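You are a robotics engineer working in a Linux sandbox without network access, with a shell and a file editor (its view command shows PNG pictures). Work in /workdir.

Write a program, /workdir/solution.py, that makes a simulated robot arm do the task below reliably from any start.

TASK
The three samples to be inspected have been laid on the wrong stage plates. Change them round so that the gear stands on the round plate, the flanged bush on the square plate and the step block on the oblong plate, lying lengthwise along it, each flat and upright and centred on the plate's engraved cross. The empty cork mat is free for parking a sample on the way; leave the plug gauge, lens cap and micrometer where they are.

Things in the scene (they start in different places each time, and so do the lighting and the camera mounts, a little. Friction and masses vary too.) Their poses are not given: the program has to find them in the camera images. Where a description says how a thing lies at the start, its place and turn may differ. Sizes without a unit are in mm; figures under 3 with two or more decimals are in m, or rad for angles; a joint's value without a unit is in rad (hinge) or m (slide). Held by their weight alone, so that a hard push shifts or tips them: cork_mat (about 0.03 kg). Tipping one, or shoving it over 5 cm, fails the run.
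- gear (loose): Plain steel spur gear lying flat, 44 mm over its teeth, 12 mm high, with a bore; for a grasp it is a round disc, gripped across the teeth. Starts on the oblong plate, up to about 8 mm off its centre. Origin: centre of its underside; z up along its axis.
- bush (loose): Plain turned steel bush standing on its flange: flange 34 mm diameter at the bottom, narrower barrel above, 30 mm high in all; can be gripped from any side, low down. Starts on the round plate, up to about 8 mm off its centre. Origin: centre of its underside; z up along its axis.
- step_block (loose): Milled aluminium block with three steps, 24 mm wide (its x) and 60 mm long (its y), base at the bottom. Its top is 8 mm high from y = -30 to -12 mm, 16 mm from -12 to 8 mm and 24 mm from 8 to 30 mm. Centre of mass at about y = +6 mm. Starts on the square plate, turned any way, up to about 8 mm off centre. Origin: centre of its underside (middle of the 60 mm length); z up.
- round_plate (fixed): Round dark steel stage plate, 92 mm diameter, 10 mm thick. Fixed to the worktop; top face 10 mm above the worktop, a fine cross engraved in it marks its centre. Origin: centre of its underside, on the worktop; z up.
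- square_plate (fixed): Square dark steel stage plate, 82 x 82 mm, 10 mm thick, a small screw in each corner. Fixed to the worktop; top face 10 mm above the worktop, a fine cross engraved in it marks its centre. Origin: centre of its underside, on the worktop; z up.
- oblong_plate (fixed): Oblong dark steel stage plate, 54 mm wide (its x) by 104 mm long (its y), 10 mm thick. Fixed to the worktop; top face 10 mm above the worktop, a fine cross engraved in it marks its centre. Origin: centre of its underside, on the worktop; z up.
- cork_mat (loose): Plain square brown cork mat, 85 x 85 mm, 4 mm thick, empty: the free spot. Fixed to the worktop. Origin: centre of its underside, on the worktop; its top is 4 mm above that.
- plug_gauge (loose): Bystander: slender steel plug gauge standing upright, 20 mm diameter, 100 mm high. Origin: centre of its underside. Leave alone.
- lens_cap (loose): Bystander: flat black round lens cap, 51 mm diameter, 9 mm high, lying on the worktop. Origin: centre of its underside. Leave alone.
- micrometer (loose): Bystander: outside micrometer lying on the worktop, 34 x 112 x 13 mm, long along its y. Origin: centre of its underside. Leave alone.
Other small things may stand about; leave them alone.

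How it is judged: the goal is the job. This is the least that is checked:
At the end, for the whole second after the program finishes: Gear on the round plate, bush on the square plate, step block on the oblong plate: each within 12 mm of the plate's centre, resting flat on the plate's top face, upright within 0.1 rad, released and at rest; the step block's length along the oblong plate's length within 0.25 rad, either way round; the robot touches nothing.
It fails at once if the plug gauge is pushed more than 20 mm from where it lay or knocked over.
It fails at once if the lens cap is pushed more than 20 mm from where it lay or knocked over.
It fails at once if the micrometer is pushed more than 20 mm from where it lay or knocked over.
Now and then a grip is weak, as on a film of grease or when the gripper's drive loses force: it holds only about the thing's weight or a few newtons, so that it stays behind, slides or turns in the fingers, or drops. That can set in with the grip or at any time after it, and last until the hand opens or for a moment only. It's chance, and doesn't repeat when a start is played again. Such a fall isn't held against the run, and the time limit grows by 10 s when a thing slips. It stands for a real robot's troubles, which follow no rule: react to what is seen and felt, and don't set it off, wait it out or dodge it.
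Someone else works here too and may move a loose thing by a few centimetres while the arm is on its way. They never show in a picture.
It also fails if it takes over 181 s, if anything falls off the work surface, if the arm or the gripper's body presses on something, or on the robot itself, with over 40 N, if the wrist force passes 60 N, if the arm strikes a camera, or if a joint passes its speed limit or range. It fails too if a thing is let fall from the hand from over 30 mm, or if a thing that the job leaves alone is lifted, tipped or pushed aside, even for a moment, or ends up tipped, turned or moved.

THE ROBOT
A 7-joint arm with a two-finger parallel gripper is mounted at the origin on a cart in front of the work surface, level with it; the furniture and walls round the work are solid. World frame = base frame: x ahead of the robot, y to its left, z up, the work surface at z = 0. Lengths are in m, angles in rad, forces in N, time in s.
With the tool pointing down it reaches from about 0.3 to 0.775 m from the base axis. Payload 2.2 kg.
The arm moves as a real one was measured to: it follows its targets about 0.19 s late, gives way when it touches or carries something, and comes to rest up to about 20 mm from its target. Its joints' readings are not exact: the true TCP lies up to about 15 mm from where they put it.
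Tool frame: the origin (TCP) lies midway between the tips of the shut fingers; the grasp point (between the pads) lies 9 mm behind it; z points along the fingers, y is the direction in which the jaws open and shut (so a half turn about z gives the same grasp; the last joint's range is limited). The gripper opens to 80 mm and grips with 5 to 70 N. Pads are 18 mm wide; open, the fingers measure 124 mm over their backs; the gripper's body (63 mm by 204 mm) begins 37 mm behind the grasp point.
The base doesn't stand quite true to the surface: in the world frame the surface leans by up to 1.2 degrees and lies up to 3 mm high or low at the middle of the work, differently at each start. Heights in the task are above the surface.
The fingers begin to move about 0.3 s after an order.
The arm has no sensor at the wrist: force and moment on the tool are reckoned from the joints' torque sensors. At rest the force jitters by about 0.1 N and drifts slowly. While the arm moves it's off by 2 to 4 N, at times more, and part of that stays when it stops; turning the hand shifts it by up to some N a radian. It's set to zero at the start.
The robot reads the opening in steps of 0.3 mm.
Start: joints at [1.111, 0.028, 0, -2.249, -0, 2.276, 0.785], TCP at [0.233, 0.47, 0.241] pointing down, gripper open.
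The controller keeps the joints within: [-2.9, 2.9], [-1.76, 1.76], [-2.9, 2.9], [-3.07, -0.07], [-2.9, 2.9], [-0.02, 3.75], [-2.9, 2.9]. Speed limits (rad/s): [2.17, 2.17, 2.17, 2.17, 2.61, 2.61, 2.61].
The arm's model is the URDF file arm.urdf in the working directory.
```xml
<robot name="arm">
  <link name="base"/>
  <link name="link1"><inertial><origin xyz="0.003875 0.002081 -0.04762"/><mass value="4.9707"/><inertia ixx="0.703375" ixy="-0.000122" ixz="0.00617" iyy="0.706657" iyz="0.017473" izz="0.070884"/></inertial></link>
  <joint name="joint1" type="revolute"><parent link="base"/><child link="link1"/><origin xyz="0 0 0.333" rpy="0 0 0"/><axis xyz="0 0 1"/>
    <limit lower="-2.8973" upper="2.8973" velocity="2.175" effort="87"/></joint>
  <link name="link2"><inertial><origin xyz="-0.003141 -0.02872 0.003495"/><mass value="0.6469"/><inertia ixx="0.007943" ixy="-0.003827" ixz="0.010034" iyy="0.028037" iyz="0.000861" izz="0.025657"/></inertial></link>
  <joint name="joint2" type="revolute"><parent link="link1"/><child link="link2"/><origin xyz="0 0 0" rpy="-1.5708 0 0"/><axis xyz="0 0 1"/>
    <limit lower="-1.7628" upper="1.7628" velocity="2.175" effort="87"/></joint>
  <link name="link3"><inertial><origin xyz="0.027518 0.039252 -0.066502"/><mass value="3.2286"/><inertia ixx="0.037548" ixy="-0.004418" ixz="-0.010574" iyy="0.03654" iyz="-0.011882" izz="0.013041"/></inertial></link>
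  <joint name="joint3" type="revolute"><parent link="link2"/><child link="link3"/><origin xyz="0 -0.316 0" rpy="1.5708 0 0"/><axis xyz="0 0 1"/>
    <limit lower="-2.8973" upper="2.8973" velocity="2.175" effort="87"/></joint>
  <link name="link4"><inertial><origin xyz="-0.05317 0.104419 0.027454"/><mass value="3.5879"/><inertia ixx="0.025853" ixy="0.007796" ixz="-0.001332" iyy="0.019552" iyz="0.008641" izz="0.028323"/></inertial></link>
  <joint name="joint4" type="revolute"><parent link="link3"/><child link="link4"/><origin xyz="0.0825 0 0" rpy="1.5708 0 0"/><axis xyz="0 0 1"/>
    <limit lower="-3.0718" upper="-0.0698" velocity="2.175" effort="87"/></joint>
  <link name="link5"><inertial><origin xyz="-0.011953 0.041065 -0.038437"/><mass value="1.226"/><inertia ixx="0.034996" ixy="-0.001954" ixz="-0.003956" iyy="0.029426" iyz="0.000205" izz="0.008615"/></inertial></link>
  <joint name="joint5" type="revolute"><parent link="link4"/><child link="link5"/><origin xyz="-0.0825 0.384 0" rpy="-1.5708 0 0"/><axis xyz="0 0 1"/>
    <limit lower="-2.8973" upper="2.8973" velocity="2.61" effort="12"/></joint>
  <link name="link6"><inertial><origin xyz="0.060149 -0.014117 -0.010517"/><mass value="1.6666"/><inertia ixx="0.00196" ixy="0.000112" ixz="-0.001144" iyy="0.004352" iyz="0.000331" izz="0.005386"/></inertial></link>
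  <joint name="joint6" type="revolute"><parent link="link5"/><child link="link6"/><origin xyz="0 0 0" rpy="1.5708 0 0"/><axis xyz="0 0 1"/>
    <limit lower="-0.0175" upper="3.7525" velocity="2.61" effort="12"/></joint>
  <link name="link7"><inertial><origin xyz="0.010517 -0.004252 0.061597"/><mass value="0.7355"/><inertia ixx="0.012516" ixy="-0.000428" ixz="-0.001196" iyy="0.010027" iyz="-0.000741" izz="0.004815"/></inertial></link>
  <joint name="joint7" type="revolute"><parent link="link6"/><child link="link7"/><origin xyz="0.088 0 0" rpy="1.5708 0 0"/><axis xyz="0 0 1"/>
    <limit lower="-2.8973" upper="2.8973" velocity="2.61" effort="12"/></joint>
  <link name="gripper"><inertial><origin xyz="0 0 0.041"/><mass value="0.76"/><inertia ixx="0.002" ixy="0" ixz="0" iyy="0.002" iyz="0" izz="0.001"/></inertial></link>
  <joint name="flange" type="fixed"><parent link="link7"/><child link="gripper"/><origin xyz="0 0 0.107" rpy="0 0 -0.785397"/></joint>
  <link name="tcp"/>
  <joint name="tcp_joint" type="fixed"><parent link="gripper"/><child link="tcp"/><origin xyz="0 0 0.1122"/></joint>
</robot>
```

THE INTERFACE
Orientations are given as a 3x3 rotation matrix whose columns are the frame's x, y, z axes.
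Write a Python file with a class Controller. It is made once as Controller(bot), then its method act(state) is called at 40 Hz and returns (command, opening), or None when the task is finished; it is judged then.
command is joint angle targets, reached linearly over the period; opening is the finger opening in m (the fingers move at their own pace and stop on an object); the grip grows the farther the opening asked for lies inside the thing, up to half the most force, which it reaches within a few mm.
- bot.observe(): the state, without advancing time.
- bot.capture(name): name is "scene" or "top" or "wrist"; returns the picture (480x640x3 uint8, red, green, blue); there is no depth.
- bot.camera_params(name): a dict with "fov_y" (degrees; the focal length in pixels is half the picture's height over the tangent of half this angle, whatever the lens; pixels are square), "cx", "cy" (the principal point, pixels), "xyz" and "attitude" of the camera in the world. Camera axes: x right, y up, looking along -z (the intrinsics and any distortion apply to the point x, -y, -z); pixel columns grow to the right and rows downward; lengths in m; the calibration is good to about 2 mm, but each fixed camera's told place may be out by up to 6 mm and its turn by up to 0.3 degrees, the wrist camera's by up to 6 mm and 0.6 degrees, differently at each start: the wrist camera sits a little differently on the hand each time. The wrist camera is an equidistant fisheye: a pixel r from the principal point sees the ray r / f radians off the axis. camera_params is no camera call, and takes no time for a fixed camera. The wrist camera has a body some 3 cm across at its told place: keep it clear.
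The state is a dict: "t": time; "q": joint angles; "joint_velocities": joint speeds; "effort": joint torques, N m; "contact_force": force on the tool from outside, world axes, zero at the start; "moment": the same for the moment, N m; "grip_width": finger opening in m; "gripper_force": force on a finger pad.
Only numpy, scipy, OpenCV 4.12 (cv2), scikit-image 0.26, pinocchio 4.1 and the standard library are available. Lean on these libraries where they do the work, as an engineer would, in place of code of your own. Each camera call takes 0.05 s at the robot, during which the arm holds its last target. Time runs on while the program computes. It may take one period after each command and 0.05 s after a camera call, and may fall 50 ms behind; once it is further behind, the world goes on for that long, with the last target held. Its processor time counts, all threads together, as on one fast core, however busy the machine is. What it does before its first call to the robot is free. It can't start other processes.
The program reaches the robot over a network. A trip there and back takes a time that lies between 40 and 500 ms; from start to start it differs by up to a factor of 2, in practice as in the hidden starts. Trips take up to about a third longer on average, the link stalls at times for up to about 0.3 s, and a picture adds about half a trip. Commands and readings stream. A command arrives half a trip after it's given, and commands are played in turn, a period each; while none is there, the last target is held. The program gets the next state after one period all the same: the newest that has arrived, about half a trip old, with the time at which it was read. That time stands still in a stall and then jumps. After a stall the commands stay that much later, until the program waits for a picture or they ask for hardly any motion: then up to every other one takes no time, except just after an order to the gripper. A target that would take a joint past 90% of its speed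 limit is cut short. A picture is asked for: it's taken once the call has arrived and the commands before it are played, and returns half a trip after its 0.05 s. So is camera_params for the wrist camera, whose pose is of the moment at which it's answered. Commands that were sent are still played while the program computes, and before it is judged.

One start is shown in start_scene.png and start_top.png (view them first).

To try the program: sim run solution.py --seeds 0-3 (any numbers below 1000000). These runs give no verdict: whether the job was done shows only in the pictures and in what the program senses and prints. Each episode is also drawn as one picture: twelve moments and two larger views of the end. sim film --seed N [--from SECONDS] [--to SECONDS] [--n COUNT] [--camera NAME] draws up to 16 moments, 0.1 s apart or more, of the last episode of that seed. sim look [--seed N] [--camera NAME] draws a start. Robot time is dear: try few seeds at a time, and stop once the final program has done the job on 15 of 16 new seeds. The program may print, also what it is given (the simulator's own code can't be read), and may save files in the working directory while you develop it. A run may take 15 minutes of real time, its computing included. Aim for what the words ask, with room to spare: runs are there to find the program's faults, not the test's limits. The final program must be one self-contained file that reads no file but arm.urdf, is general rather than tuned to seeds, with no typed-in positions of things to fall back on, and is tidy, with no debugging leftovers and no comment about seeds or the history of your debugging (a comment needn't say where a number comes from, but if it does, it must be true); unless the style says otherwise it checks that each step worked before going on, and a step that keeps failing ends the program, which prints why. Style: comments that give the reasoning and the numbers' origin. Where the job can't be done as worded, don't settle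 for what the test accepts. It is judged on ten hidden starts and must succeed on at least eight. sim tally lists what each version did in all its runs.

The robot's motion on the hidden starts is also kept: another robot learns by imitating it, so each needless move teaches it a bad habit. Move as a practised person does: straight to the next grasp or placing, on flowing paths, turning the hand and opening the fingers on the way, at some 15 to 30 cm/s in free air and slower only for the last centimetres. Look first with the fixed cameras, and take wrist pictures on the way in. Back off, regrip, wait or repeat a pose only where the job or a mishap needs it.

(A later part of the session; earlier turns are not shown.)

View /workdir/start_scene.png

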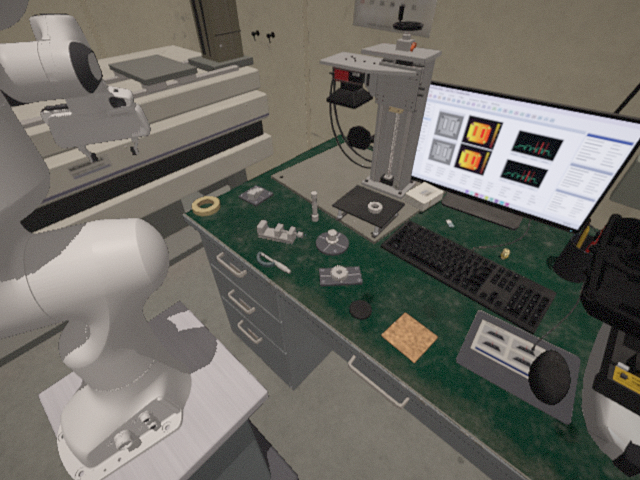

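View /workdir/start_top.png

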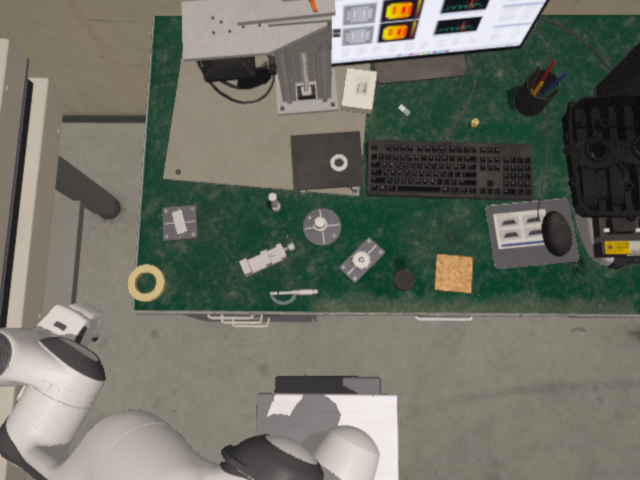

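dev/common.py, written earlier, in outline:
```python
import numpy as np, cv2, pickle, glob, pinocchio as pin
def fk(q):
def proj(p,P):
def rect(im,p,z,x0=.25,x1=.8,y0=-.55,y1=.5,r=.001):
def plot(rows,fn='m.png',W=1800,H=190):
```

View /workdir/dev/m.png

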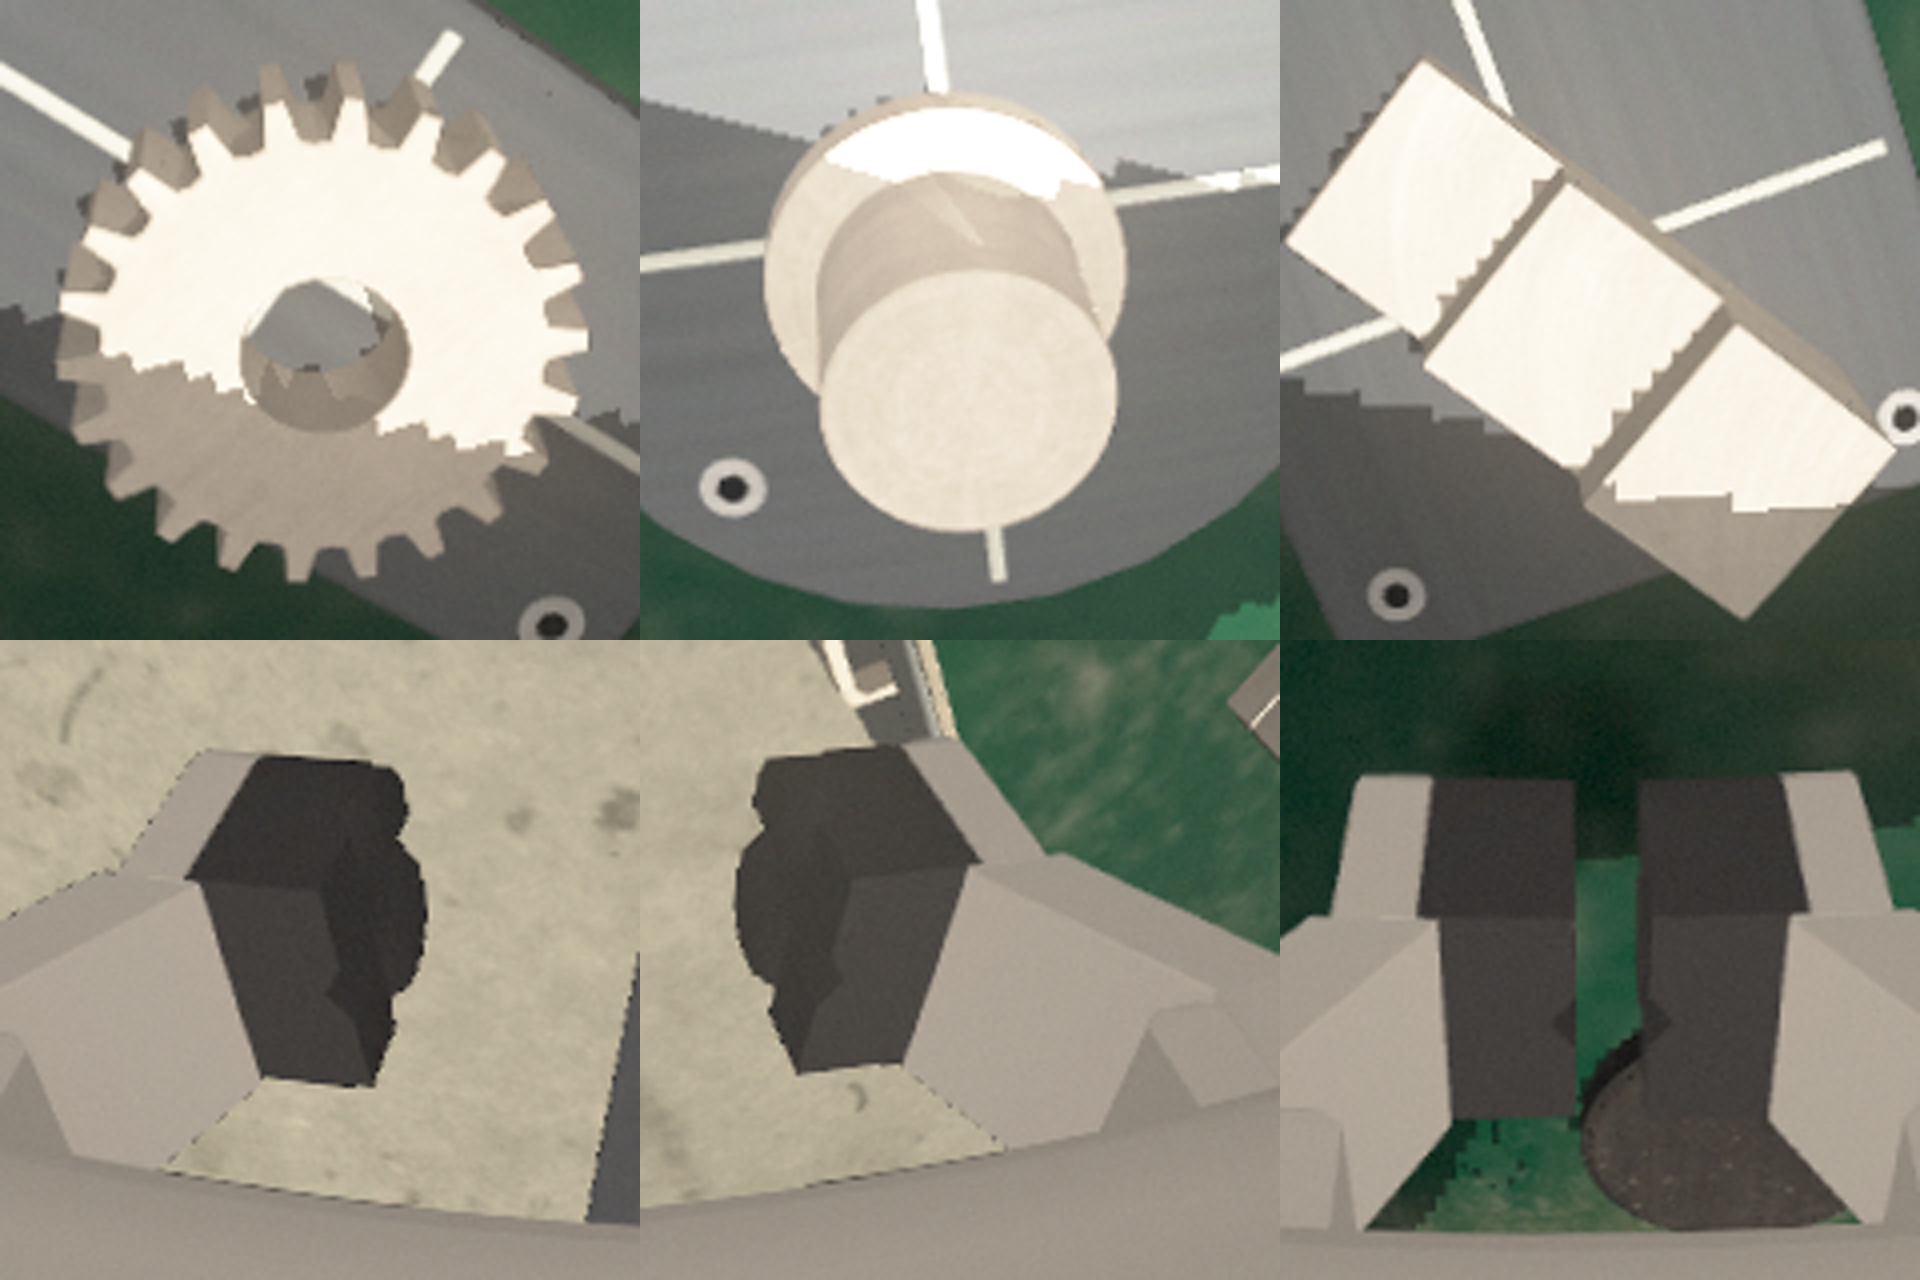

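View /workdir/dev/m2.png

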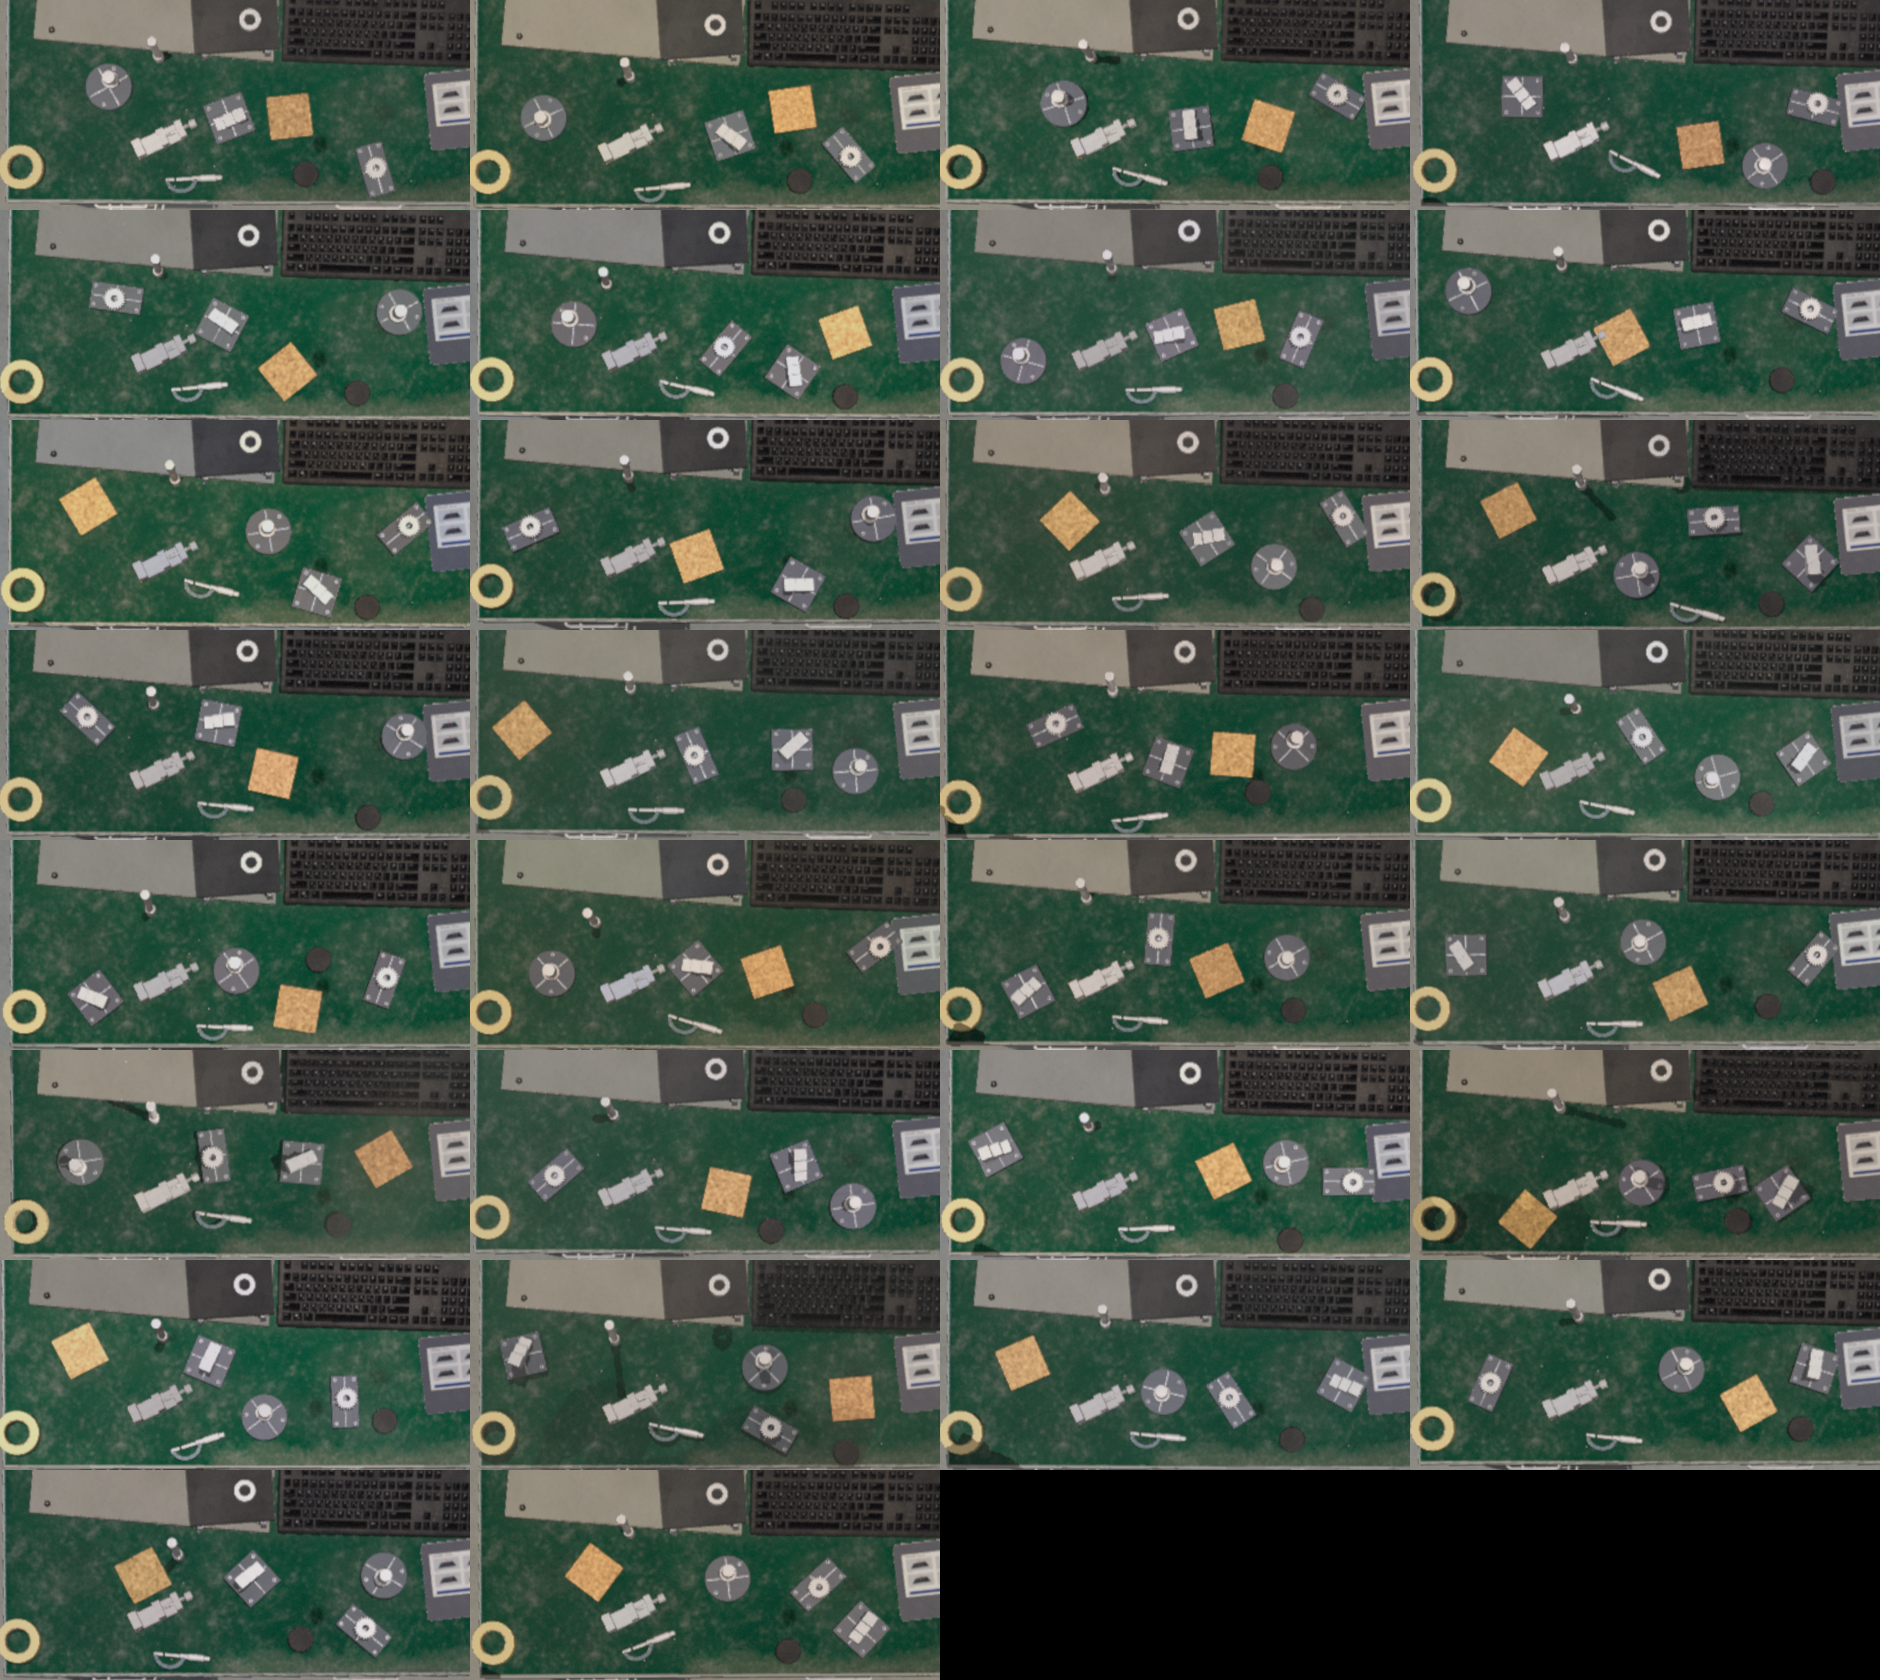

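```bash
cd /workdir/dev; cat > part1.py <<'E'
"""Change three samples round between their stage plates, using the cork mat to park one.

The fixed cameras give a map of the bench, from which the order of the moves and the turn
of the hand are planned.  One wrist picture on the way in to each grasp and each placing
measures the target in the frame of the arm's own joint readings, so that the readings'
error drops out.  The arm's lag and friction are cancelled by feed-forward.

Units are m, rad, s and N.  Poses are 4x4 matrices.  The "hand" frame is the tool frame
turned half round its x axis: its z points up when the fingers point down.
"""
import itertools
from collections import namedtuple

import cv2
import numpy as np
import pinocchio as pin
from numpy.lib.stride_tricks import sliding_window_view
from scipy import ndimage
from scipy.spatial.transform import Rotation, Slerp

cv2.setNumThreads(1)    # processor time is charged for all threads together


class GiveUp(Exception):
    """The job can't go on; the text says why."""


# ---------------------------------------------------------------- geometry

def pose(xyz=(0, 0, 0), yaw=0.0, pitch=0.0):
    T = np.eye(4)
    T[:3, :3] = pin.rpy.rpyToMatrix(0.0, float(pitch), float(yaw))
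    T[:3, 3] = xyz
    return T


def shifted(T, by):
    return pose(by) @ T


def carry(T, points):
    return points @ T[:3, :3].T + T[:3, 3]


def yaw_of(T):
    return np.arctan2(T[1, 0] - T[0, 1], T[0, 0] + T[1, 1])


def tilt_of(T):
    return np.arccos(np.clip(T[2, 2], -1, 1))


def wrap(angle, period=2 * np.pi):
    return (angle + period / 2) % period - period / 2


def gap(a, b):
    """Horizontal distance between two poses."""
    return np.linalg.norm(a[:2, 3] - b[:2, 3])


inv = np.linalg.inv
UP = np.array([0.0, 0.0, 1.0])


# ---------------------------------------------------------------- shapes

def rectangle(x0, x1, y0, y1):
    return np.array([[x0, y0], [x1, y0], [x1, y1], [x0, y1]])


def circle(diameter, corners=36):
    angle = np.arange(corners) * 2 * np.pi / corners
    return diameter / 2 * np.c_[np.cos(angle), np.sin(angle)]


def along(a, b, spacing):
    """Evenly spread points on a segment, and its direction at each."""
    length = np.linalg.norm(b - a)
    n = max(1, round(length / spacing))
    return a + np.outer((np.arange(n) + 0.5) / n, b - a), np.tile((b - a) / length, (n, 1))


class Prism:
    """An upright convex prism, kept as the half spaces normals . p < limits."""

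    def __init__(self, outline, z0, z1):
        self.outline, self.z0, self.z1 = outline, z0, z1
        side = np.roll(outline, -1, 0) - outline
        out = np.c_[side[:, 1], -side[:, 0]] / np.linalg.norm(side, axis=1)[:, None]
        self.normals = np.vstack([np.c_[out, np.zeros(len(out))], UP, -UP])
        self.limits = np.r_[(out * outline).sum(1), z1, -z0]

    def contains(self, points):
        return (points @ self.normals.T < self.limits + 1e-6).all(1)

    def hides(self, points, eye):
        """Whether the line from each point to the eye passes through the prism."""
        room = self.limits - 2e-4 - points @ self.normals.T
        rate = (eye - points) @ self.normals.T + 1e-12
        share = room / rate
        enter = np.where(rate < 0, share, 0).max(1)
        return enter < np.where(rate > 0, share, 1).min(1)

    def edges(self, spacing):
        """Rows of point, direction, the two faces' normals, and 1 where the faces blend."""
        n, rows = len(self.outline), []
        for i in range(n):
            a, b, side = self.outline[i], self.outline[(i + 1) % n], self.normals[i]
            for p, q, other, blend in ((np.r_[a, self.z1], np.r_[b, self.z1], UP, 0),
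                                       (np.r_[a, self.z0], np.r_[b, self.z0], -UP, 0),
                                       (np.r_[a, self.z0], np.r_[a, self.z1],
                                        self.normals[(i - 1) % n], n > 4)):
                points, directions = along(p, q, spacing)
                rows += [np.r_[point, d, side, other, blend] for point, d in zip(points, directions)]
        return np.array(rows)


class Shape:
    """A thing as the cameras see it: the edges of some prisms, plus lines drawn on top."""

    def __init__(self, prisms=(), lines=(), spacing=0.003):
        self.prisms, rows = prisms, []
        for prism in prisms:
            edges = prism.edges(spacing)
            step = 5e-4 * (edges[:, 6:9] - edges[:, 9:12])
            real = np.ones(len(edges), bool)
            for other in prisms:    # no edge shows where a face runs on into another prism
                if other is not prism:
                    real &= ~other.contains(edges[:, :3] + step) & ~other.contains(edges[:, :3] - step)
            rows += list(edges[real])
        for line in lines:
            for a, b in zip(line[:-1], line[1:]):
                rows += [np.r_[p, d, UP, UP, 0] for p, d in zip(*along(a, b, spacing))]
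        self.rows = np.array(rows)
        self.points = self.rows[:, :3]
        self.level = self.points[:, 2].mean()

    def visible(self, eye):
        """Edge points and directions seen from an eye, all in the shape's own frame."""
        rows = self.rows
        sight = eye - rows[:, :3]
        a, b = (sight * rows[:, 6:9]).sum(1) > 0, (sight * rows[:, 9:12]).sum(1) > 0
        rows = rows[np.where(rows[:, 12] > 0, a != b, a | b)]
        if len(self.prisms) > 1:
            for prism in self.prisms:
                rows = rows[~prism.hides(rows[:, :3], eye)]
        return rows[:, :3], rows[:, 3:6]


def loop(outline, z):
    closed = np.vstack([outline, outline[:1]])
    return np.c_[closed, np.full(len(closed), z)]


def slab(width, length, height):
    return Prism(rectangle(-width / 2, width / 2, -length / 2, length / 2), 0, height)


# Sizes the task doesn't give were measured in wrist pictures: the gear's teeth and bore,
# the bush's barrel and the height of its flange.
TEETH, ROOT, BORE, BARREL, FLANGE = 22, 0.0372, 0.014, 0.024, 0.006


def gear_outline():
    pitch = 2 * np.pi / TEETH
    angle = (np.arange(TEETH)[:, None] + [-0.28, -0.13, 0.13, 0.28]).ravel() * pitch
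    radius = np.tile([ROOT, 0.044, 0.044, ROOT], TEETH) / 2
    return radius[:, None] * np.c_[np.cos(angle), np.sin(angle)]


GEAR_FACE = Shape(lines=[loop(gear_outline(), 0.012), loop(circle(BORE), 0.012)])

# period: the turn after which the thing looks the same (0: it looks the same at any turn).
Thing = namedtuple("Thing", "name shape height period")
ROUND = Thing("round plate", Shape([Prism(circle(0.092, 64), 0, 0.010)], spacing=0.004), 0.010, 0)
SQUARE = Thing("square plate", Shape([slab(0.082, 0.082, 0.010)], spacing=0.004), 0.010, np.pi / 2)
OBLONG = Thing("oblong plate", Shape([slab(0.054, 0.104, 0.010)], spacing=0.004), 0.010, np.pi)
MAT = Thing("cork mat", Shape([slab(0.085, 0.085, 0.004)], spacing=0.004), 0.004, np.pi / 2)
# Seen coarsely the teeth blur into a disc half way between their roots and tips.
GEAR = Thing("gear", Shape([Prism(circle((ROOT + 0.044) / 2), 0, 0.012)],
                           [loop(circle(BORE, 16), 0.012)]), 0.012, 0)
BUSH = Thing("bush", Shape([Prism(circle(0.034), 0, FLANGE),
                            Prism(circle(BARREL, 28), FLANGE, 0.030)]), 0.030, 0)
BLOCK = Thing("step block", Shape([Prism(rectangle(-0.012, 0.012, y0, y1), 0, z) for y0, y1, z in
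                                   ((-0.030, -0.012, 0.008), (-0.012, 0.008, 0.016),
                                    (0.008, 0.030, 0.024))]), 0.024, 2 * np.pi)
START = {GEAR: OBLONG, BUSH: ROUND, BLOCK: SQUARE}
GOAL = {GEAR: ROUND, BUSH: SQUARE, BLOCK: OBLONG}


# ---------------------------------------------------------------- pictures

class View:
    """A picture and the pose it was taken from (x right, y down, z ahead)."""

    def __init__(self, image, params, camera=None, fisheye=False):
        if camera is None:
            camera = camera_pose(params)
        self.image, self.params, self.camera, self.fisheye = image, params, camera, fisheye
        self.focal = image.shape[0] / 2 / np.tan(np.radians(params["fov_y"]) / 2)
        self.centre = np.array([params["cx"], params["cy"]])
        self.blockers = []      # (pose, prism) of whatever stands in front of the lens

    @property
    def eye(self):
        return self.camera[:3, 3]

    def seen_from(self, frame):
        """The same picture, with all poses given in another frame."""
        other = View(self.image, self.params, inv(frame) @ self.camera, self.fisheye)
        other.blockers = [(inv(frame) @ T, prism) for T, prism in self.blockers]
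        return other

    def project(self, points):
        c = (points - self.eye) @ self.camera[:3, :3]
        if self.fisheye:
            r = np.hypot(c[..., 0], c[..., 1]) + 1e-12
            scale = np.arctan2(r, c[..., 2]) / r
        else:
            scale = 1 / c[..., 2]
        return self.centre + c[..., :2] * (self.focal * scale)[..., None]

    def sample(self, pixels, image=None):
        pixels = pixels.astype(np.float32)
        return cv2.remap(self.image if image is None else image, pixels[..., 0], pixels[..., 1],
                         cv2.INTER_LINEAR, borderMode=cv2.BORDER_REPLICATE)

    def flatten(self, xs, ys, z, image=None):
        """The picture laid on the plane at height z; rows run along x, columns along y."""
        x, y = np.meshgrid(np.float32(xs), np.float32(ys), indexing="ij")
        return self.sample(self.project(np.dstack([x, y, np.full_like(x, z)])), image)

    def shows(self, points):
        pixels = self.project(points)
        shown = ((pixels > 4) & (pixels < np.array(self.image.shape[1::-1]) - 5)).all(1)
        for T, prism in self.blockers:
            back = inv(T)
            shown &= ~prism.hides(carry(back, points), carry(back, self.eye))
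        return shown

    def edges_of(self, shape, T):
        points, directions = shape.visible(carry(inv(T), self.eye))
        shown = self.shows(carry(T, points))
        return points[shown], directions[shown]


def camera_pose(params):
    T = pose(params["xyz"])
    T[:3, :3] = np.asarray(params["attitude"]) * [1, -1, -1]
    return T


def tones(rgb):
    """Log brightness and two log colour ratios: edges are as strong in shade as in light.

    The ratios are weighted up because shadows hardly change them; adding 20 grey levels
    keeps the noise in dark places down.
    """
    mix = np.float32([[1 / 3, 1 / 3, 1 / 3], [-1, 2, -1], [1.2, 0, -1.2]])
    return cv2.transform(cv2.log(rgb.astype(np.float32) + 20), mix)


Fit = namedtuple("Fit", "pose score")
BINS = 8    # edge directions told apart by search()


def search(view, shape, guesses, reach, cell, keep=3):
    """Slide each guessed pose about horizontally; return those that cover the most edge."""
    centre = carry(guesses[0], UP * shape.level)
    slide = int(np.ceil(reach / cell))
    half = slide + int(1.4 * np.linalg.norm(shape.points, axis=1).max() / cell) + 2
    steps = np.arange(-half, half + 1) * cell
    pixel = np.linalg.norm(centre - view.eye) / view.focal
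    image = cv2.GaussianBlur(view.image, (0, 0), max(0.4, 0.45 * cell / pixel))
    flat = tones(view.flatten(centre[0] + steps, centre[1] + steps, centre[2], image))
    gx, gy = (cv2.Sobel(flat, -1, *order, scale=1 / 8) for order in ((0, 1), (1, 0)))
    xx, xy, yy = (cv2.transform(g, np.ones((1, 3))) for g in (gx * gx, gx * gy, gy * gy))
    angle = np.float32(np.arange(BINS) * np.pi / BINS)[:, None, None]
    c, s = np.cos(angle), np.sin(angle)
    slope = np.sqrt(np.maximum(c * c * xx + 2 * c * s * xy + s * s * yy, 0))
    slope = np.maximum(slope - np.roll(slope, BINS // 2, 0), 0)     # across less along the edge
    windows = sliding_window_view(slope / (slope + 0.06), (2 * slide + 1,) * 2, axis=(1, 2))

    def on_plane(points):
        sight = points - view.eye
        return (view.eye + sight * (centre[2] - view.eye[2]) / sight[:, 2:])[:, :2]

    found = []
    for T in guesses:
        points, directions = view.edges_of(shape, T)
        at = on_plane(carry(T, points))
        run = on_plane(carry(T, points + 1e-4 * directions)) - at
        bins = np.round(np.arctan2(run[:, 0], -run[:, 1]) * BINS / np.pi).astype(int) % BINS
        cells = np.round((at - centre[:2]) / cell).astype(int) + half - slide
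        use = ((cells >= 0) & (cells < windows.shape[1])).all(1)
        if use.sum() < 12:
            continue
        cover = windows[bins[use], cells[use, 0], cells[use, 1]].mean(0)
        for _ in range(keep if len(guesses) == 1 else 1):
            i, j = np.unravel_index(cover.argmax(), cover.shape)
            found.append(Fit(shifted(T, [(i - slide) * cell, (j - slide) * cell, 0]), cover[i, j]))
            cover[max(i - 2, 0):i + 3, max(j - 2, 0):j + 3] = 0
    return sorted(found, key=lambda fit: -fit.score)[:keep]


def nearest_edges(view, T, points, directions, reach):
    """Look across each model edge: pixel of the picture's edge, its normal and its strength."""
    at = view.project(carry(T, points))
    run = view.project(carry(T, points + 1e-4 * directions)) - at
    run /= np.linalg.norm(run, axis=1)[:, None] + 1e-12
    normal = np.c_[-run[:, 1], run[:, 0]]
    steps = np.arange(-reach - 1.5, reach + 1.6, 0.5)
    line = at[:, None] + steps[:, None] * normal[:, None]
    profile = tones(sum(view.sample(line + k * run[:, None]) / np.float32(3) for k in (-1, 0, 1)))
    slope = np.linalg.norm(profile[:, 4:] - profile[:, :-4], axis=2)
    steps, inner = steps[3:-3], slope[:, 1:-1]
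    peak = (inner >= slope[:, :-2]) & (inner > slope[:, 2:])
    best = (peak * inner / (inner + 0.15) * np.exp(-0.5 * (steps / reach) ** 2)).argmax(1)
    rows = np.arange(len(at))
    a, b, c = (slope[rows, best + k] for k in range(3))
    offset = steps[best] + 0.25 * np.clip((a - c) / np.minimum(a - 2 * b + c, -1e-6), -1, 1)
    return at + offset[:, None] * normal, normal, peak[rows, best] * np.clip((b - 0.04) / 0.1, 0, 1)


def refine(view, shape, T, sigma, reaches=(6, 3, 2)):
    """Fit a pose to the picture's edges by robust Gauss-Newton steps.

    sigma says how far the pose may stray from T along, then about, the frame's axes.
    The score is the share of the visible edge that the picture shows to within a pixel.
    """
    sigma = np.asarray(sigma, float)
    free = np.flatnonzero(sigma)

    def moved(x):
        step = np.zeros(6)
        step[free] = x * sigma[free]
        out = shifted(T, step[:3])
        out[:3, :3] = pin.exp3(step[3:]) @ T[:3, :3]
        return out

    x, score = np.zeros(len(free)), 0.0
    for reach in reaches:
        points, directions = view.edges_of(shape, moved(x))
        if len(points) < 12:
            return Fit(T, 0.0)
        target, normal, strength = nearest_edges(view, moved(x), points, directions, reach)

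        def miss(x):
            return ((view.project(carry(moved(x), points)) - target) * normal).sum(1)

        r = miss(x)
        J = np.stack([(miss(x + 1e-3 * e) - r) / 1e-3 for e in np.eye(len(x))], 1)
        for _ in range(4):
            weight = strength / (1 + (4 * r / reach) ** 2)
            step = np.linalg.solve(J.T * weight @ J + np.eye(len(x)), -J.T @ (weight * r) - x)
            x, r = x + step, r + J @ step
        score = np.mean(strength * (abs(r) < 1))
    return Fit(moved(x), score)


def turns(thing, T):
    """The pose at each distinct turn, in steps that move its rim by about 4 mm."""
    count = max(1, round(thing.period / 0.13))
    return [T @ pose(yaw=k * thing.period / count) for k in range(count)]


def locate(view, thing, guesses, reach, sigma, cell=0.002):
    """The best fit of a thing in a close picture, within reach of one of the guesses."""
    fits = [Fit(guesses[0], 0.0)]
    for rough in search(view, thing.shape, guesses, reach, cell):
        shape = thing.shape
        if thing is GEAR:
            shape = GEAR_FACE
            phases = [rough.pose @ pose(yaw=k * 2 * np.pi / TEETH / 6) for k in range(6)]
            rough = (search(view, shape, phases, 0.004, 0.0005, keep=1) or [rough])[0]
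        fits.append(refine(view, shape, rough.pose, sigma, (3, 2, 2) if thing is GEAR else (7, 4, 2, 2)))
        if fits[-1].score > 0.8:
            break
    return max(fits, key=lambda fit: fit.score)
E
cat > v1.py <<'E'
from common import *
import time
exec(open('part1.py').read())
FLIP=np.diag([1.,-1,-1,1])
WP={'fov_y': 61.57818722262283, 'cx': 320.6888596998857, 'cy': 236.88642237904727, 'xyz': np.array([0.25850652, 0.53609288, 0.33196219]), 'attitude': np.array([[ 8.96116666e-01,  4.19858339e-01,  1.43853731e-01],[-4.43818316e-01,  8.47393372e-01,  2.91461449e-01],[ 4.71821587e-04, -3.25028382e-01,  9.45704144e-01]])}
q0=np.array([ 1.11089513e+00,  3.10298436e-02,  1.09684244e-04, -2.24860643e+00,-3.43370608e-07,  2.27630086e+00,  7.85409820e-01])
MOUNT=inv(fk(q0)@FLIP)@camera_pose(WP)
def draw(im,v,shape,T,col=(255,0,0),s=1):
    p,_=v.edges_of(shape,T)
    for u in v.project(carry(T,p)): cv2.circle(im,tuple(np.int32(((u+.5)*s-.5)*16)),16,col,-1,cv2.LINE_AA,4)
if __name__=='__main__':
  log,pics=pickle.load(open('p1.pkl','rb'))
  P={ROUND:(.506,.326,0),SQUARE:(.471,-.05,0),OBLONG:(.431,-.289,0),MAT:(.524,-.176,0)};S={v:k for k,v in START.items()}
  ims=[];out=[]
  for i,st in [(1,ROUND),(2,ROUND),(3,ROUND)]+[(k,SQUARE) for k in range(4,11)]+[(11,MAT),(15,OBLONG),(16,OBLONG)]:
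    p=pics[i];v=View(p['im'],WP,fk(p['st']['q'])@FLIP@MOUNT,True);t=time.process_time()
    f=locate(v,st,turns(st,pose(P[st])),.03,[.02,.02,.02,.02,.02,.3 if st.period else 0]);t1=time.process_time()
    im=p['im'].copy();draw(im,v,st.shape,f.pose);print(i,st.name,f.pose[:3,3],f.pose[:2,2],round(f.score,2),round(t1-t,3),end=' ')
    out.append((i,st.name,f.pose))
    if st in S:
        o=S[st];g=locate(v,o,turns(o,f.pose@pose((0,0,.01))),.05,[.02,.02,.002,0,0,.3 if o is not BUSH else 0]);draw(im,v,GEAR_FACE if o is GEAR else o.shape,g.pose,(0,0,255))
        print((inv(f.pose)@g.pose)[:3,3] if st.period else g.pose[:3,3]-f.pose[:3,3],round(g.score,2),round(time.process_time()-t1,3),end='');out.append((i,o.name,g.pose))
    print();ims.append(im[40:400,140:520])
  montage(ims,5,'m.png');pickle.dump(out,open('fits1.pkl','wb'))
E
sed -i 's/^Thing = namedtuple.*/Thing = namedtuple("Thing", "name shape height period")/' part1.py; OMP_NUM_THREADS=1 python v1.py
```

View /workdir/dev/m.png

```text
1 round plate [0.5159 0.3221 0.0056] [-0.0001 -0.0045] 1.0 0.007 [-0.0041  0.      0.0118] 0.76 0.013
2 round plate [0.5155 0.3226 0.0056] [ 0.0032 -0.0049] 1.0 0.006 [-0.0039 -0.      0.0118] 0.84 0.008
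3 round plate [0.5151 0.3223 0.0057] [ 0.001  -0.0063] 1.0 0.005 [-0.0038  0.      0.0114] 0.9 0.008
4 square plate [ 0.4816 -0.0564  0.0061] [0.0128 0.0071] 0.95 0.007 [-0.0052 -0.0001  0.0107] 0.88 0.022
5 square plate [ 0.4812 -0.0554  0.0061] [0.01   0.0053] 0.93 0.007 [-0.0051 -0.0001  0.0107] 0.89 0.022
6 square plate [ 0.479 -0.061  0.006] [0.0009 0.0122] 0.93 0.008 [-0.0048  0.0001  0.0111] 0.86 0.022
7 square plate [ 0.4832 -0.0632  0.0061] [-0.0074  0.0254] 0.87 0.008 [-0.005  -0.0006  0.0111] 0.88 0.027
8 square plate [ 0.4862 -0.0573  0.006 ] [ 0.0024 -0.0065] 0.97 0.007 [-0.0049  0.0003  0.0107] 0.76 0.027
9 square plate [ 0.4799 -0.0556  0.0063] [-0.001   0.0053] 1.0 0.007 [-0.0046 -0.0003  0.0102] 0.83 0.025
10 square plate [ 0.4808 -0.0578  0.0053] [-0.0102  0.0003] 0.74 0.013 [-0.0038 -0.0001  0.0111] 0.75 0.028
11 cork mat [ 0.5345 -0.1842  0.0062] [0.0063 0.0048] 1.0 0.008 
15 oblong plate [ 0.4411 -0.298   0.0073] [ 0.0246 -0.0138] 0.85 0.01 [0.0034 0.0039 0.011 ] 0.95 0.011
16 oblong plate [ 0.4408 -0.2973  0.007 ] [0.0132 0.0176] 0.94 0.009 [0.0023 0.0041 0.0114] 0.93 0.011
```

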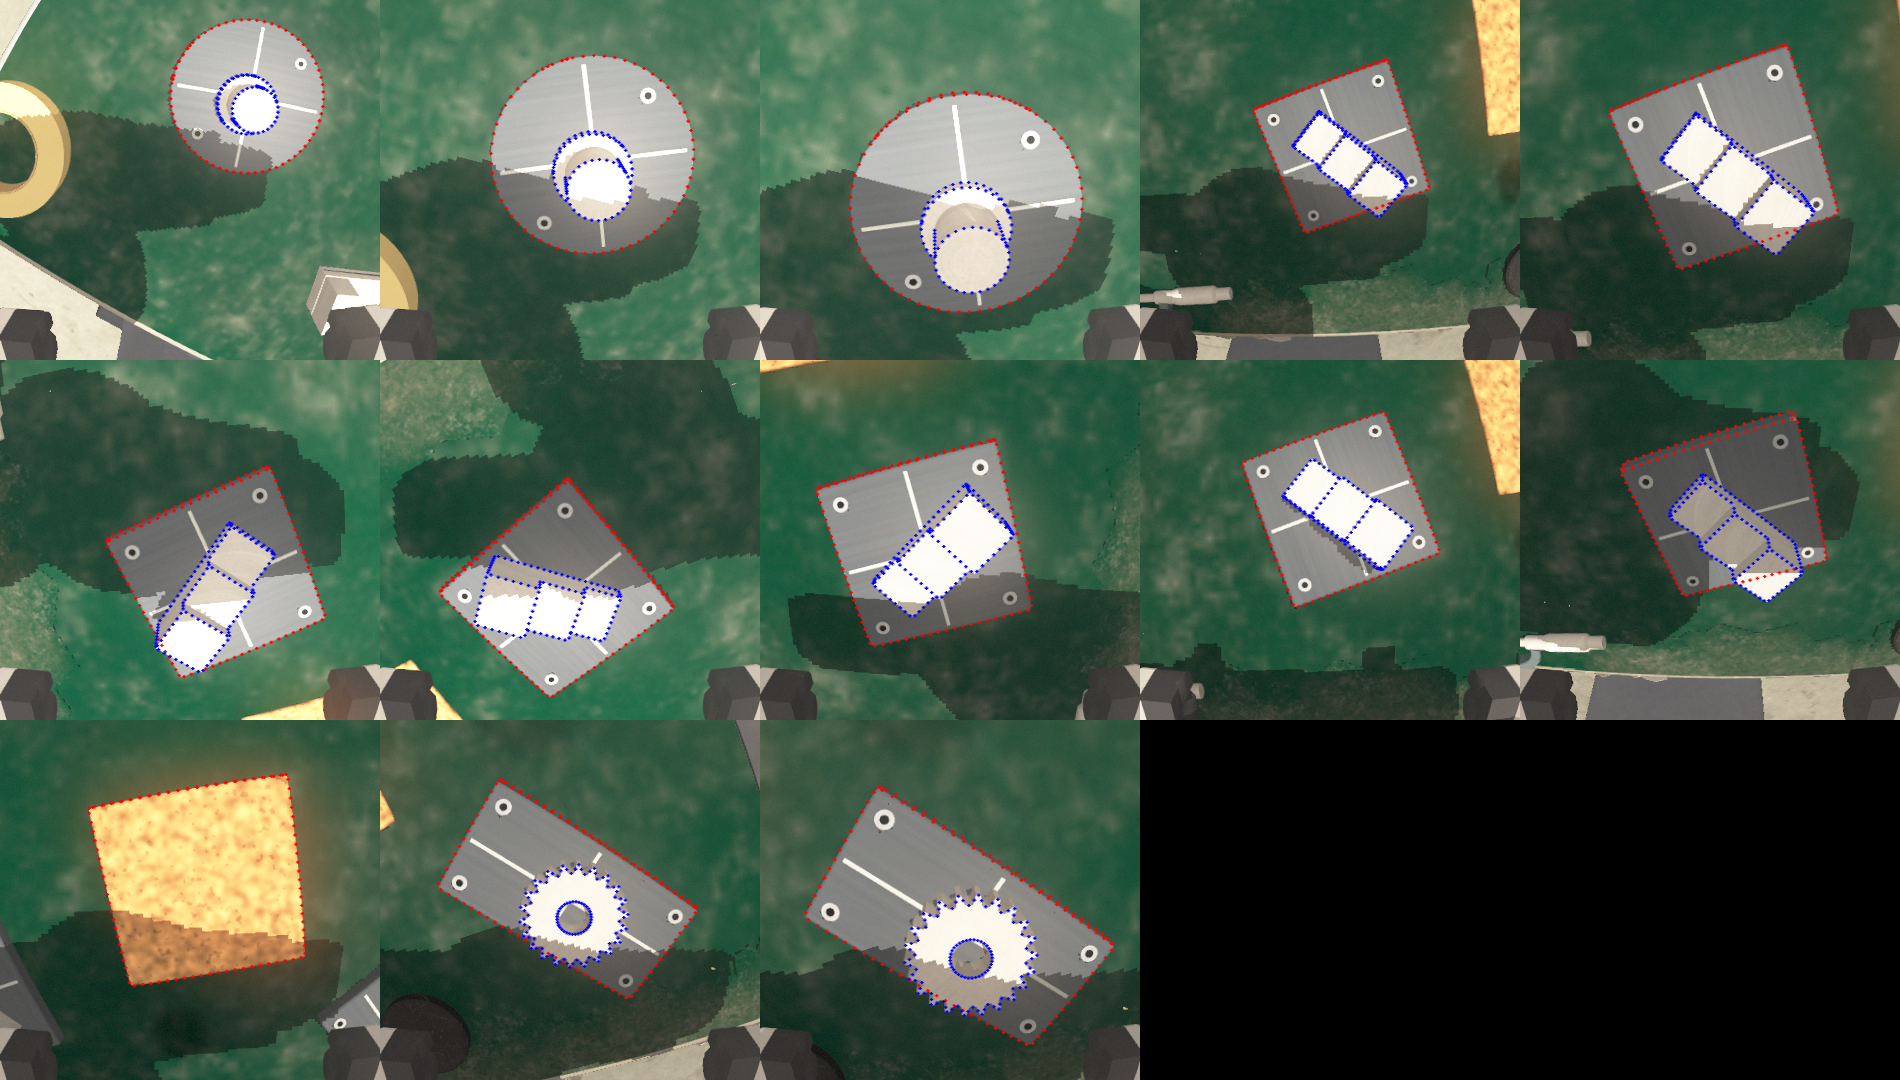

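```bash
cd /workdir/dev; cat > ba.py <<'E'
from v1 import *
from scipy.optimize import least_squares
log,pics=pickle.load(open('p1.pkl','rb'));fits=pickle.load(open('fits1.pkl','rb'))
TH={t.name:t for t in [ROUND,SQUARE,OBLONG,MAT,GEAR,BUSH,BLOCK]}
def ex(T,x):
    o=shifted(T,x[:3]);o[:3,:3]=pin.exp3(np.array(x[3:6]))@T[:3,:3];return o
obs=[];base={}
for i,n,T in fits:
    th=TH[n]
    if th in START:continue
    v=View(pics[i]['im'],WP,fk(pics[i]['st']['q'])@FLIP@MOUNT,True)
    p,d=v.edges_of(th.shape,T);tg,nm,st=nearest_edges(v,T,p,d,2)
    if n not in base:base[n]=T
    p=carry(pose(yaw=round(wrap(yaw_of(T)-yaw_of(base[n]))/(np.pi/2))*np.pi/2),p) if th.period else p
    obs.append((i,n,p,tg,nm,st))
names=list(base)
def cam(x,i):return fk(pics[i]['st']['q']+x[:7])@FLIP@ex(MOUNT,x[7:13])
def res(x):
    out=[]
    for i,n,p,tg,nm,st in obs:
        k=names.index(n);T=base[n].copy();T[:3,:3]=pose(yaw=yaw_of(T))[:3,:3];y=x[15+4*k:19+4*k];T=ex(T,[*y[:3],x[13],x[14],y[3]])
        v=View(pics[i]['im'],WP,cam(x,i),True);out.append((((v.project(carry(T,p))-tg)*nm).sum(1)-x[-1])*st)
    return np.r_[np.concatenate(out),x[:7]/.01*.3,x[7:10]/.004*.3,x[10:13]/.006*.3,x[13:15]/.015*.3,x[15:]*10*np.r_[np.ones(16),0]]
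r=least_squares(res,np.zeros(32),loss='soft_l1',f_scale=.3,x_scale='jac');x=r.x
print('dq',x[:7],'mount',x[7:13],'lean',x[13:15],'bias',x[-1],'rms',np.median(abs(r.fun))*1.48)
print('sd',np.sqrt(np.diag(inv(r.jac.T@r.jac)))[:15]*.3)
MT=ex(MOUNT,x[7:13]);print(MOUNT,MT);pickle.dump(MT,open('mt1.pkl','wb'))
for i,n,T in fits:
    th=TH[n];v=View(pics[i]['im'],WP,cam(x,i),True);T=cam(x,i)@inv(fk(pics[i]['st']['q'])@FLIP@MOUNT)@T
    T[:3,:3]=pin.exp3(np.r_[x[13:15],0])@pose(yaw=yaw_of(T))[:3,:3]
    f=refine(v,GEAR_FACE if th is GEAR else th.shape,T,[.02,.02,.02,0,0,.1],(3,2,2));print(i,n,f.pose[:3,3],round(f.score,2))
    if th is BUSH:
        k=names.index(ROUND.name);T[2,3]=base[ROUND.name][2,3]+x[17+4*k]+.01
        print(sorted([(round(refine(v,Shape([Prism(circle(0.034), 0, fl),Prism(circle(b, 28), fl, 0.030)]),T,[.01,.01,0,0,0,0],(3,2,2)).score,2),b,fl) for b in (.023,.0235,.024,.0245,.025,.026) for fl in (.004,.005,.006,.007,.008)])[-4:])
E
OMP_NUM_THREADS=1 python ba.py
```

```text
dq [ 0.0036  0.0183  0.0051 -0.0071  0.0128 -0.0146  0.0017] mount [ 0.0007 -0.0029  0.001  -0.0033 -0.0062 -0.0002] lean [0.0019 0.0358] bias -0.0028552283496724633 rms 0.252995645524175
sd [0.0088 0.0025 0.001  0.0011 0.0003 0.0004 0.0053 0.0001 0.0004 0.0002 0.0008 0.0007 0.0052 0.0011 0.0021]
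[[-0.0001 -0.9468 -0.3219  0.0701]
 [-1.      0.0002 -0.0004  0.0062]
 [ 0.0005  0.3219 -0.9468  0.0927]
 [ 0.      0.      0.      1.    ]] [[-0.0003 -0.9488 -0.316   0.0708]
 [-1.      0.0015 -0.0035  0.0033]
 [ 0.0038  0.316  -0.9488  0.0937]
 [ 0.      0.      0.      1.    ]]
1 round plate [ 0.5026  0.317  -0.0094] 1.0
1 bush [0.4989 0.3174 0.0027] 0.76
[(np.float32(0.75), 0.0245, 0.005), (np.float32(0.75), 0.0245, 0.008), (np.float32(0.77), 0.024, 0.004), (np.float32(0.78), 0.0245, 0.004)]
2 round plate [ 0.5023  0.3171 -0.009 ] 1.0
2 bush [0.4988 0.3175 0.0028] 0.85
[(np.float32(0.79), 0.024, 0.005), (np.float32(0.81), 0.024, 0.008), (np.float32(0.82), 0.024, 0.006), (np.float32(0.85), 0.024, 0.007)]
3 round plate [ 0.5022  0.3172 -0.0087] 1.0
3 bush [0.4987 0.3175 0.0028] 0.93
[(np.float32(0.78), 0.0245, 0.005), (np.float32(0.81), 0.024, 0.004), (np.float32(0.84), 0.024, 0.005), (np.float32(0.91), 0.024, 0.006)]
4 square plate [ 0.4683 -0.0528 -0.0061] 0.95
4 step block [ 0.464  -0.0546  0.0047] 0.87
5 square plate [ 0.4683 -0.0528 -0.0059] 0.93
5 step block [ 0.4641 -0.0545  0.0049] 0.86
6 square plate [ 0.4682 -0.0529 -0.0061] 0.93
6 step block [ 0.4641 -0.0544  0.0053] 0.86
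7 square plate [ 0.4682 -0.0528 -0.0059] 0.78
7 step block [ 0.4641 -0.0547  0.0052] 0.89
8 square plate [ 0.4682 -0.0529 -0.006 ] 0.81
8 step block [ 0.4642 -0.0546  0.005 ] 0.75
9 square plate [ 0.4681 -0.0528 -0.0062] 1.0
9 step block [ 0.464  -0.0546  0.0043] 0.79
10 square plate [ 0.468  -0.0529 -0.0057] 0.74
10 step block [ 0.4646 -0.0543  0.0054] 0.75
11 cork mat [ 0.5241 -0.1773 -0.0075] 1.0
15 oblong plate [ 0.4325 -0.2887 -0.0059] 0.84
15 gear [ 0.4285 -0.2897  0.0063] 0.95
16 oblong plate [ 0.4324 -0.2887 -0.0057] 0.95
16 gear [ 0.4283 -0.2897  0.006 ] 0.93
```

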